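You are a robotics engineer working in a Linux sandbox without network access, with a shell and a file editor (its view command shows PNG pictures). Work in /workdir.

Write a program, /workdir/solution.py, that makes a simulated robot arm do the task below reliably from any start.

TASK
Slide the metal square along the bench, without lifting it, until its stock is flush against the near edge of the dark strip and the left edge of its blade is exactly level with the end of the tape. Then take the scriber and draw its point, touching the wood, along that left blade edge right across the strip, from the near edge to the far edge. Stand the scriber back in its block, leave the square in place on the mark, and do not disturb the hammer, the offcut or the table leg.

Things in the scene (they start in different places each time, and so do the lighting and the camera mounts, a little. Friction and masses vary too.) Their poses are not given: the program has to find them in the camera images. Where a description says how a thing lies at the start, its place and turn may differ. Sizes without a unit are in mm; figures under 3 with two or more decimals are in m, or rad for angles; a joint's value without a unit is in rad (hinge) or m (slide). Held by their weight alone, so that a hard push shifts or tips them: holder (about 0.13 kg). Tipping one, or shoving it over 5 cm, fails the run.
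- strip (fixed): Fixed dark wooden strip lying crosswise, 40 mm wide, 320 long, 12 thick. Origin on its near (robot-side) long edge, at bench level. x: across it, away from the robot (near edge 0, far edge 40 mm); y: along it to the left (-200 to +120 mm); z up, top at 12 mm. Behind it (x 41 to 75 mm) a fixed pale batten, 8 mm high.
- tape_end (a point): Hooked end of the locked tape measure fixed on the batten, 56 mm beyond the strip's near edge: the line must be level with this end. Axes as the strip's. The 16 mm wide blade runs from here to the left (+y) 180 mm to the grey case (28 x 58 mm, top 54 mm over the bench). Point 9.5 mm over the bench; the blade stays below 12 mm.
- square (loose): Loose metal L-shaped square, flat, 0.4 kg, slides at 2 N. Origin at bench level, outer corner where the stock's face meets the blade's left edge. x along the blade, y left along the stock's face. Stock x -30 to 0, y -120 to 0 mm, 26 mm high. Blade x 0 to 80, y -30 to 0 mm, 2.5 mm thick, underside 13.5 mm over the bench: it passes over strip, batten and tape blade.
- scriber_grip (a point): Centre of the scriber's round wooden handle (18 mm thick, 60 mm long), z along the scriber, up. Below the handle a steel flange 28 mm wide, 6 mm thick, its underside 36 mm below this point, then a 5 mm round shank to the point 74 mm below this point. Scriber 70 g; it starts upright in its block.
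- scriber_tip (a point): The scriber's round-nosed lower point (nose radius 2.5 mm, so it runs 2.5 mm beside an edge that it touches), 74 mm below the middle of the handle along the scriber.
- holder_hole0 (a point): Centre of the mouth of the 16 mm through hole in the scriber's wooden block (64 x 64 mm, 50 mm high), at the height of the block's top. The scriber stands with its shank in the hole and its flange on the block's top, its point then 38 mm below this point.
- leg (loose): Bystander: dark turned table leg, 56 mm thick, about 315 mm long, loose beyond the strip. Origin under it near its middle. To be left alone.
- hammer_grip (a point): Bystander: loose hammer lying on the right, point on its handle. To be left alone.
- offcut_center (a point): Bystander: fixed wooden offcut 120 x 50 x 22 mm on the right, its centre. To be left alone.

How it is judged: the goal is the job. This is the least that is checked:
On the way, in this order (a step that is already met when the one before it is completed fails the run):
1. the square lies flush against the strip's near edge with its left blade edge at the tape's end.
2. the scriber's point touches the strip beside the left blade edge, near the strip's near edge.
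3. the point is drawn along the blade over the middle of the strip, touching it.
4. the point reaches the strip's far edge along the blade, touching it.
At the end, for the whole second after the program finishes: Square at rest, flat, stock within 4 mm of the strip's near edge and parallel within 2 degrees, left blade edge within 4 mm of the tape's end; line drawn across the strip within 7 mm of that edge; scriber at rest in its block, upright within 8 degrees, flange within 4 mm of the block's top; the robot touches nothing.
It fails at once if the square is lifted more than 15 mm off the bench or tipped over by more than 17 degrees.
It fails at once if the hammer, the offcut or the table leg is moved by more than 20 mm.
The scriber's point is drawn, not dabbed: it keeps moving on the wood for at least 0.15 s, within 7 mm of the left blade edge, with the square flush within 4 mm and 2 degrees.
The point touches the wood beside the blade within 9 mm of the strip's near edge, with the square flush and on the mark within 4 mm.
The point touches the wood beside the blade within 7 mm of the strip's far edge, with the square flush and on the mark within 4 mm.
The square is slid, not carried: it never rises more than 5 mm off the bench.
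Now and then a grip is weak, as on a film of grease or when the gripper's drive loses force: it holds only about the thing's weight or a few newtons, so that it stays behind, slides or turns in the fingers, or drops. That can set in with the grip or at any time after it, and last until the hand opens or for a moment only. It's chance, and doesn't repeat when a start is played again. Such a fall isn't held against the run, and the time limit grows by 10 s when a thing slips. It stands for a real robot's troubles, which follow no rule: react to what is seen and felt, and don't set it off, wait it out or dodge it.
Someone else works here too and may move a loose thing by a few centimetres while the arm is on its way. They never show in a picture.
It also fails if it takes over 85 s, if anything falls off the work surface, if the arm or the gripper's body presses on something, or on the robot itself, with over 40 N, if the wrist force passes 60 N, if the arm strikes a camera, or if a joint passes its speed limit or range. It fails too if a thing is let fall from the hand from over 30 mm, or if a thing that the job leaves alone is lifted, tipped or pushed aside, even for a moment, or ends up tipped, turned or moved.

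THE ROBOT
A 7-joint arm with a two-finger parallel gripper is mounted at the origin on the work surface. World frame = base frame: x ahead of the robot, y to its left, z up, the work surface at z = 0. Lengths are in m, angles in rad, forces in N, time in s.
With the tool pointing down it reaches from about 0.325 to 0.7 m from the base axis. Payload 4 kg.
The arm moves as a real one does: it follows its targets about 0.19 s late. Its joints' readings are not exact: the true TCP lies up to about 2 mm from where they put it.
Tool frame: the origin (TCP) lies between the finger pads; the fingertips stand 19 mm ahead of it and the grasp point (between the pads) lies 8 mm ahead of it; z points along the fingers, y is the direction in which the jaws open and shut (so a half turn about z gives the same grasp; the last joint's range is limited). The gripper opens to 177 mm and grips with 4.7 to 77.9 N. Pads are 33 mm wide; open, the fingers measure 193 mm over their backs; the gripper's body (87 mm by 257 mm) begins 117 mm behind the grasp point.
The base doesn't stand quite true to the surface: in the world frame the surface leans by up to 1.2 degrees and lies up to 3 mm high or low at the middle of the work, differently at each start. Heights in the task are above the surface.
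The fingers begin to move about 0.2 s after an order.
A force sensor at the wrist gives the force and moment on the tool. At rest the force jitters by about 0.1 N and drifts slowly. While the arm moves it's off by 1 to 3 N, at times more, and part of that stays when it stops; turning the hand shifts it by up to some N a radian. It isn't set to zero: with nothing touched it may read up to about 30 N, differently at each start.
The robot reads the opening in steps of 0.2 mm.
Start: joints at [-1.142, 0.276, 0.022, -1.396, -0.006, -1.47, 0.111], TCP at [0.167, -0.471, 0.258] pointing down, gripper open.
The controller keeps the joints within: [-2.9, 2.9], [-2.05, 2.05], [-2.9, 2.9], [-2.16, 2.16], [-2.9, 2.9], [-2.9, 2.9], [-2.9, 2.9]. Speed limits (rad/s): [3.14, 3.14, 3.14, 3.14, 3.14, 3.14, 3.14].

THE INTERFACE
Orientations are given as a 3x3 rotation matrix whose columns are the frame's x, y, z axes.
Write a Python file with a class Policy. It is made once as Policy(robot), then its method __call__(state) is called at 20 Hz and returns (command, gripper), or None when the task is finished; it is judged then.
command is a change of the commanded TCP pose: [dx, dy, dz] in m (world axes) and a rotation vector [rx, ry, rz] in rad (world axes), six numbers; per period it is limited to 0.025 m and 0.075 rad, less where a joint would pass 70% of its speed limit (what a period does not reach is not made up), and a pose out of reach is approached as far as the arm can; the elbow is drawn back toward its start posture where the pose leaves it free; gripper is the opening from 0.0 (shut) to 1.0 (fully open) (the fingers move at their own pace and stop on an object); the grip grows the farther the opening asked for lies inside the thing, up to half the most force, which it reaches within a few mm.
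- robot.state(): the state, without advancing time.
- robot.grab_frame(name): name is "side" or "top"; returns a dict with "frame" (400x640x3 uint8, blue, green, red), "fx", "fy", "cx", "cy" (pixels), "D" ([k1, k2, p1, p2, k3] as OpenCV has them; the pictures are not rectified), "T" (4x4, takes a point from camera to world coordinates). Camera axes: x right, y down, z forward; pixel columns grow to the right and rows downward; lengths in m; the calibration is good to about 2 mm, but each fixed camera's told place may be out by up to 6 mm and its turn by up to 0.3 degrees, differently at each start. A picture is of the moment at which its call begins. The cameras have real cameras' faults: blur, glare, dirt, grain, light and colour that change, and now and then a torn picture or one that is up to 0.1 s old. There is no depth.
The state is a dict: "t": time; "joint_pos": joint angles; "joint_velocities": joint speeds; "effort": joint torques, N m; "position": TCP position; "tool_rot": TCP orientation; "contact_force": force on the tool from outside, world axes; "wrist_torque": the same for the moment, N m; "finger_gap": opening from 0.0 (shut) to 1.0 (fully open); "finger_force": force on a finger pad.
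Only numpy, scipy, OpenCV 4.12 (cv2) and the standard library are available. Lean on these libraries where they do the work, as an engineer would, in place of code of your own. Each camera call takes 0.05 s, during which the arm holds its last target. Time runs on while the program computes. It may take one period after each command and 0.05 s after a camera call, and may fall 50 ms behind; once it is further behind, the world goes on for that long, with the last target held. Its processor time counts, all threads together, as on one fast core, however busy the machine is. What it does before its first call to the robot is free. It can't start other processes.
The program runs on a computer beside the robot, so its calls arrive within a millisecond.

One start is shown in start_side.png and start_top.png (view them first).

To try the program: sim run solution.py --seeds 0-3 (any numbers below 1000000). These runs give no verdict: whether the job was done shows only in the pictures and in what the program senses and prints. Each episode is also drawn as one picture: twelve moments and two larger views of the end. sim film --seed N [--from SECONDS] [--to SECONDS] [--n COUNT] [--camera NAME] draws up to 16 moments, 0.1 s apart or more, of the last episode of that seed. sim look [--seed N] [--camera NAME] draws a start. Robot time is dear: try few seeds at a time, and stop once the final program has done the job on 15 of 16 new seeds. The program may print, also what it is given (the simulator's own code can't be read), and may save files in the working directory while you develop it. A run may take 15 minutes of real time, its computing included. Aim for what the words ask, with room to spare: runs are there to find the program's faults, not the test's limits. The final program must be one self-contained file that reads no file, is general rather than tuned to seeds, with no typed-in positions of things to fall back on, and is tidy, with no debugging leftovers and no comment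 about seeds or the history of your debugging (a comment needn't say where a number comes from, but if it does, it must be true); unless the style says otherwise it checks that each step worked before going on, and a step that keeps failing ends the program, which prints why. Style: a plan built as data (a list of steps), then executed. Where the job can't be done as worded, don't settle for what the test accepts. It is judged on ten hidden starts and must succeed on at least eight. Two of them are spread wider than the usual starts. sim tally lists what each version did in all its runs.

View /workdir/start_side.png

View /workdir/start_top.png

```bash
cd /workdir; ls -la; sim --help; nproc; python3 -c "import cv2,scipy;print(cv2.__version__,scipy.__version__)"
```

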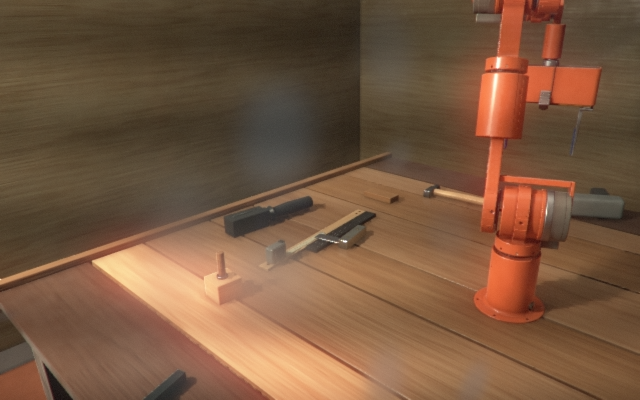

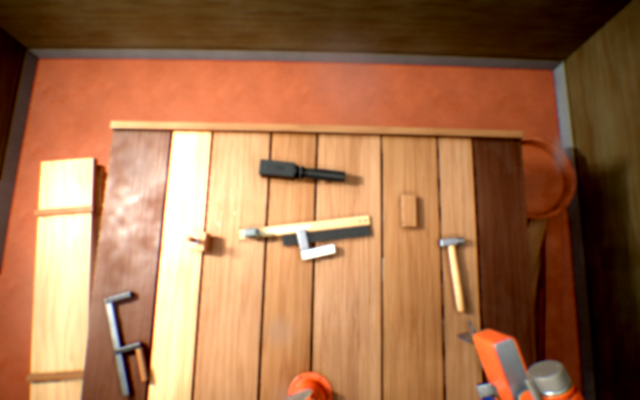

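```text
total 600
drwxr-xr-x  3 agent agent   4096 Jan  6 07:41 .
drwxr-xr-x 23 root  root    4096 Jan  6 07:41 ..
drwxr-xr-x  2 agent agent   4096 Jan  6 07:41 pics
-rw-r--r--  1 agent agent 317726 Jan  1  1970 start_side.png
-rw-r--r--  1 agent agent 280044 Jan  1  1970 start_top.png
usage: sim [-h] {run,look,film,tally} ...

positional arguments:
  {run,look,film,tally}

options:
  -h, --help            show this help message and exit
4
4.12.0 1.16.1
```

```bash
cd /workdir; ls pics; sim run --help; sim look --help; sim film --help; sim tally; python3 -c "
import cv2
a=cv2.imread('start_top.png');b=cv2.imread('start_side.png');print(a.shape)
A=cv2.resize(a[170:290,170:400],None,fx=6,fy=6,interpolation=cv2.INTER_CUBIC);B=cv2.resize(b[190:310,180:410],None,fx=6,fy=6,interpolation=cv2.INTER_CUBIC)
cv2.imwrite('z.png',cv2.vconcat([A,B]))"
```

View /workdir/z.png

```text
usage: sim run [-h] [--seeds SEEDS] [--film] program

positional arguments:
  program

options:
  -h, --help     show this help message and exit
  --seeds SEEDS
  --film
usage: sim look [-h] [--seed SEED] [--camera CAMERA]

options:
  -h, --help       show this help message and exit
  --seed SEED
  --camera CAMERA
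usage: sim film [-h] [--seed SEED] [--from START] [--to STOP] [--n N]
                [--camera CAMERA]

options:
  -h, --help       show this help message and exit
  --seed SEED
  --from START
  --to STOP
  --n N
  --camera CAMERA
no runs yet
(400, 640, 3)
```

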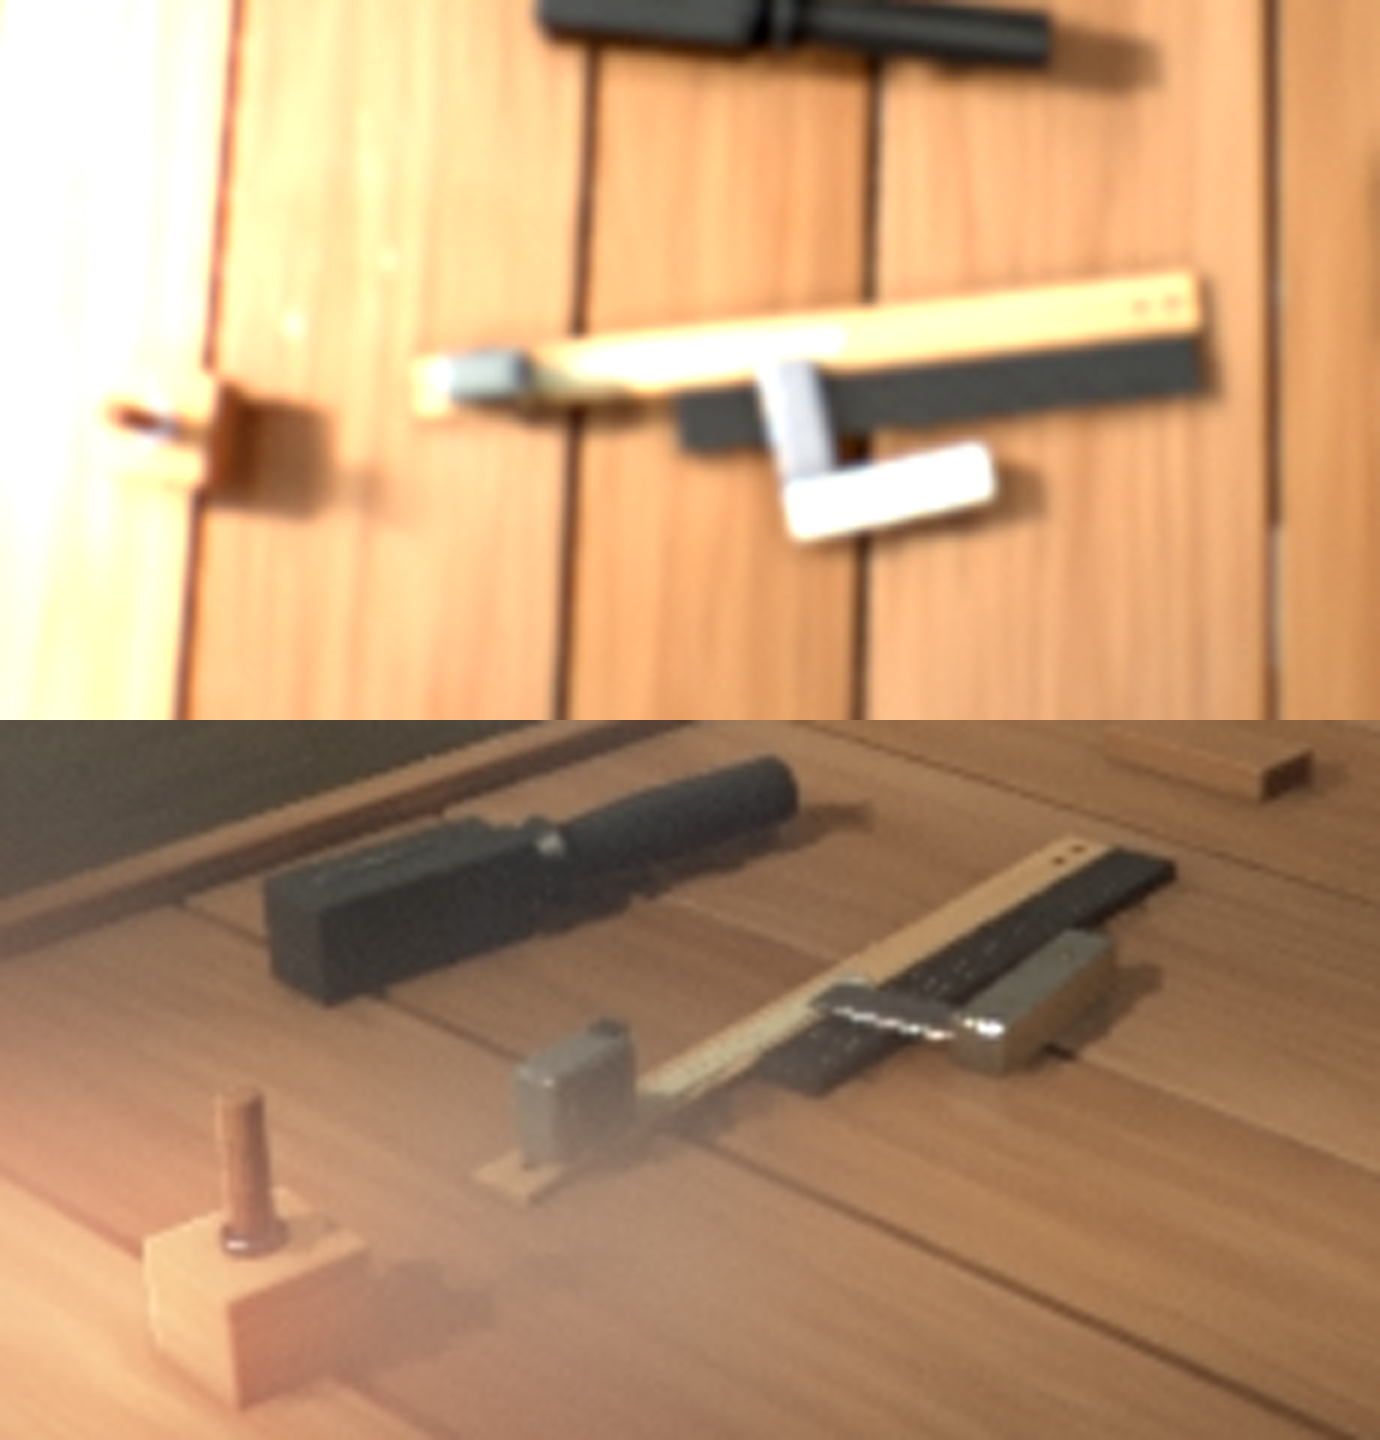

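```bash
cd /workdir; mkdir -p data; cat > grab.py <<'E'
import numpy as np, pickle, time, os
class Policy:
    def __init__(s, robot):
        s.r=robot
    def __call__(s, st):
        fr={n:[s.r.grab_frame(n) for i in range(4)] for n in ('top','side')}
        key='%08x'%(abs(hash(fr['top'][0]['T'].tobytes() if hasattr(fr['top'][0]['T'],'tobytes') else str(fr['top'][0]['T'])))%2**32)
        pickle.dump((st,fr),open('data/g_%s.pkl'%key,'wb'))
        print(key)
        if True:
            print(st)
            for n in fr: print({k:v for k,v in fr[n][0].items() if k!='frame'})
        return None
E
time sim run grab.py --seeds 0-1; ls data pics; time sim look --seed 2; ls pics
```

```text
seed 0: ran (1.7 s)
  peaks (forces smoothed over 0.04 s; joint_speed as a share of its limit): {'wrist_N': 0.19, 'joint_speed': 0.0}
  printed:
    ba1ccd84
    {'t': 0.0, 'joint_pos': array([-1.14027146,  0.27980815,  0.02607688, -1.39633807, -0.00402618,
           -1.46844134,  0.11157497]), 'joint_velocities': array([-0.00101687, -0.00079872, -0.00095707,  0.0007427 ,  0.00143219,
            0.00259431, -0.00019567]), 'effort': array([ -0.26372399, -21.29787798,  -0.9564976 ,  15.45160372,
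            -1.02120483,   0.05001576,   0.04516871]), 'position': array([ 0.17002724, -0.47087952,  0.25519539]), 'tool_rot': array([[ 0.33767285, -0.94126219,  0.00159218],
           [-0.94125796, -0.33766454,  0.00401375],
           [-0.00324037, -0.00285398, -0.99999068]]), 'contact_force': array([ 2.19576431,  4.06463342, -6.79833327]), 'wrist_torque': array([ 0.13056046, -0.01062586,  0.03396331]), 'finger_force': 0.0, 'finger_gap': 1.0000563697857947}
    {'fx': 332.2857142857143, 'fy': 332.2857142857143, 'cx': 325.7857142857143, 'cy': 220.64285714285717, 'D': array([-0.0284,  0.    ,  0.    ,  0.    ,  0.    ]), 'T': array([[ 0.01101924, -0.9917517 ,  0.1276994 ,  0.42550545],
           [-0.99987734, -0.0095069 ,  0.01244644, -0.04661323],
           [-0.01112976, -0.12782089, -0.99173482,  1.23658672],
           [ 0.        ,  0.        ,  0.        ,  1.        ]])}
    {'fx': 504.2222222222223, 'fy': 504.2222222222223, 'cx': 333.5, 'cy': 211.38888888888889, 'D': array([-0.0024,  0.    ,  0.    ,  0.    ,  0.    ]), 'T': array([[-0.71823213, -0.25957862,  0.64557072, -0.40764673],
           [-0.69566421,  0.28646091, -0.65878028,  0.97158225],
           [-0.0139255 , -0.9222576 , -0.38632498,  0.66370369],
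           [ 0.        ,  0.        ,  0.        ,  1.        ]])}
seed 1: ran (1.7 s)
  peaks (forces smoothed over 0.04 s; joint_speed as a share of its limit): {'wrist_N': 0.2, 'joint_speed': 0.0}
  printed:
    befe0304
    {'t': 0.0, 'joint_pos': array([-1.14393187,  0.27573526,  0.02596632, -1.40018252, -0.00423276,
           -1.46783321,  0.11307885]), 'joint_velocities': array([-0.00463707, -0.00068476, -0.00074439,  0.00092458, -0.00139506,
            0.00041519,  0.00044974]), 'effort': array([ 6.27027653e-01, -2.84611702e+01, -5.80612329e-01,  1.18348223e+01,
           -8.40858604e-01,  1.74283888e-02,  4.46352802e-02]), 'position': array([ 0.16756681, -0.4702476 ,  0.25580622]), 'tool_rot': array([[ 0.33275191, -0.94301293,  0.00166807],
           [-0.94301141, -0.33274588,  0.00310947],
           [-0.00237723, -0.00260769, -0.99999377]]), 'contact_force': array([ 0.56229576, -3.98589256, -1.75603595]), 'wrist_torque': array([ 0.01187787, -0.00944616,  0.00850166]), 'finger_force': 0.0, 'finger_gap': 1.0000563697857947}
    {'fx': 332.2857142857143, 'fy': 332.2857142857143, 'cx': 325.7857142857143, 'cy': 220.64285714285717, 'D': array([-0.0284,  0.    ,  0.    ,  0.    ,  0.    ]), 'T': array([[ 0.01467561, -0.9931648 ,  0.11579425,  0.44458447],
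           [-0.99953657, -0.01766056, -0.02479426, -0.01083906],
           [ 0.02666977, -0.11537671, -0.99296371,  1.21807037],
           [ 0.        ,  0.        ,  0.        ,  1.        ]])}
    {'fx': 504.2222222222223, 'fy': 504.2222222222223, 'cx': 333.5, 'cy': 211.38888888888889, 'D': array([-0.0024,  0.    ,  0.    ,  0.    ,  0.    ]), 'T': array([[-0.72691808, -0.26994631,  0.63144207, -0.38059152],
           [-0.68664975,  0.27217728, -0.67411546,  0.97705423],
           [ 0.0101108 , -0.92360626, -0.38320915,  0.6600367 ],
           [ 0.        ,  0.        ,  0.        ,  1.        ]])}
2 run
data:
g_ba1ccd84.pkl
g_befe0304.pkl

pics:
picture: /workdir/pics/look_1.png
look_1.png

real	0m6.873s
user	0m0.033s
sys	0m0.004s

real	0m2.694s
user	0m0.031s
sys	0m0.000s
```

View /workdir/pics/look_1.png

```bash
cd /workdir; sed -i 's/if True:/if False:/' grab.py; sim run grab.py --seeds 2-15 | tee g.log | grep -v peaks | paste - - - ; sim tally
```

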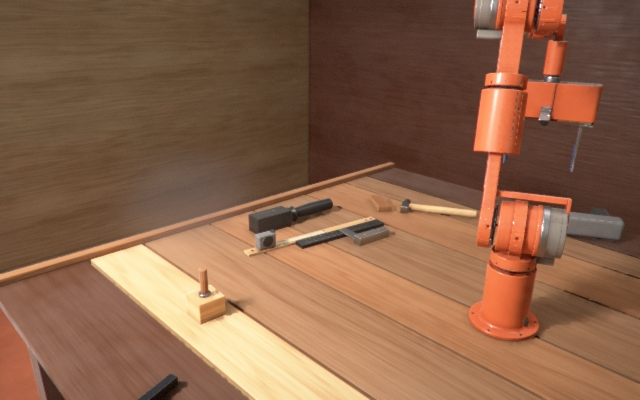

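```text
seed 2: ran (1.7 s)	  printed:	    c9de6564
seed 3: ran (1.7 s)	  printed:	    867eea41
seed 4: ran (1.7 s)	  printed:	    29a31e90
seed 5: ran (1.7 s)	  printed:	    87eec236
seed 6: ran (1.7 s)	  printed:	    6e7e2d11
seed 7: ran (1.7 s)	  printed:	    4dcf7444
seed 8: ran (1.7 s)	  printed:	    57ed485f
seed 9: ran (1.7 s)	  printed:	    32717f3e
seed 10: ran (1.7 s)	  printed:	    5705301f
seed 11: ran (1.7 s)	  printed:	    b5ae7b47
seed 12: ran (1.7 s)	  printed:	    ea35197b
seed 13: ran (1.7 s)	  printed:	    e0d9e213
seed 14: ran (1.7 s)	  printed:	    ab2ba2ed
seed 15: ran (1.7 s)	  printed:	    4cdabf12
14 run		
version 1, grab.py: 2 runs, on seeds 0-1; peak wrist force 0 N, highest fall 0 mm, largest shift of a thing to be left alone 0 mm
version 2, grab.py: 14 runs, on seeds 2-15; peak wrist force 1 N, highest fall 0 mm, largest shift of a thing to be left alone 0 mm
The program as it stands hasn't run.
```

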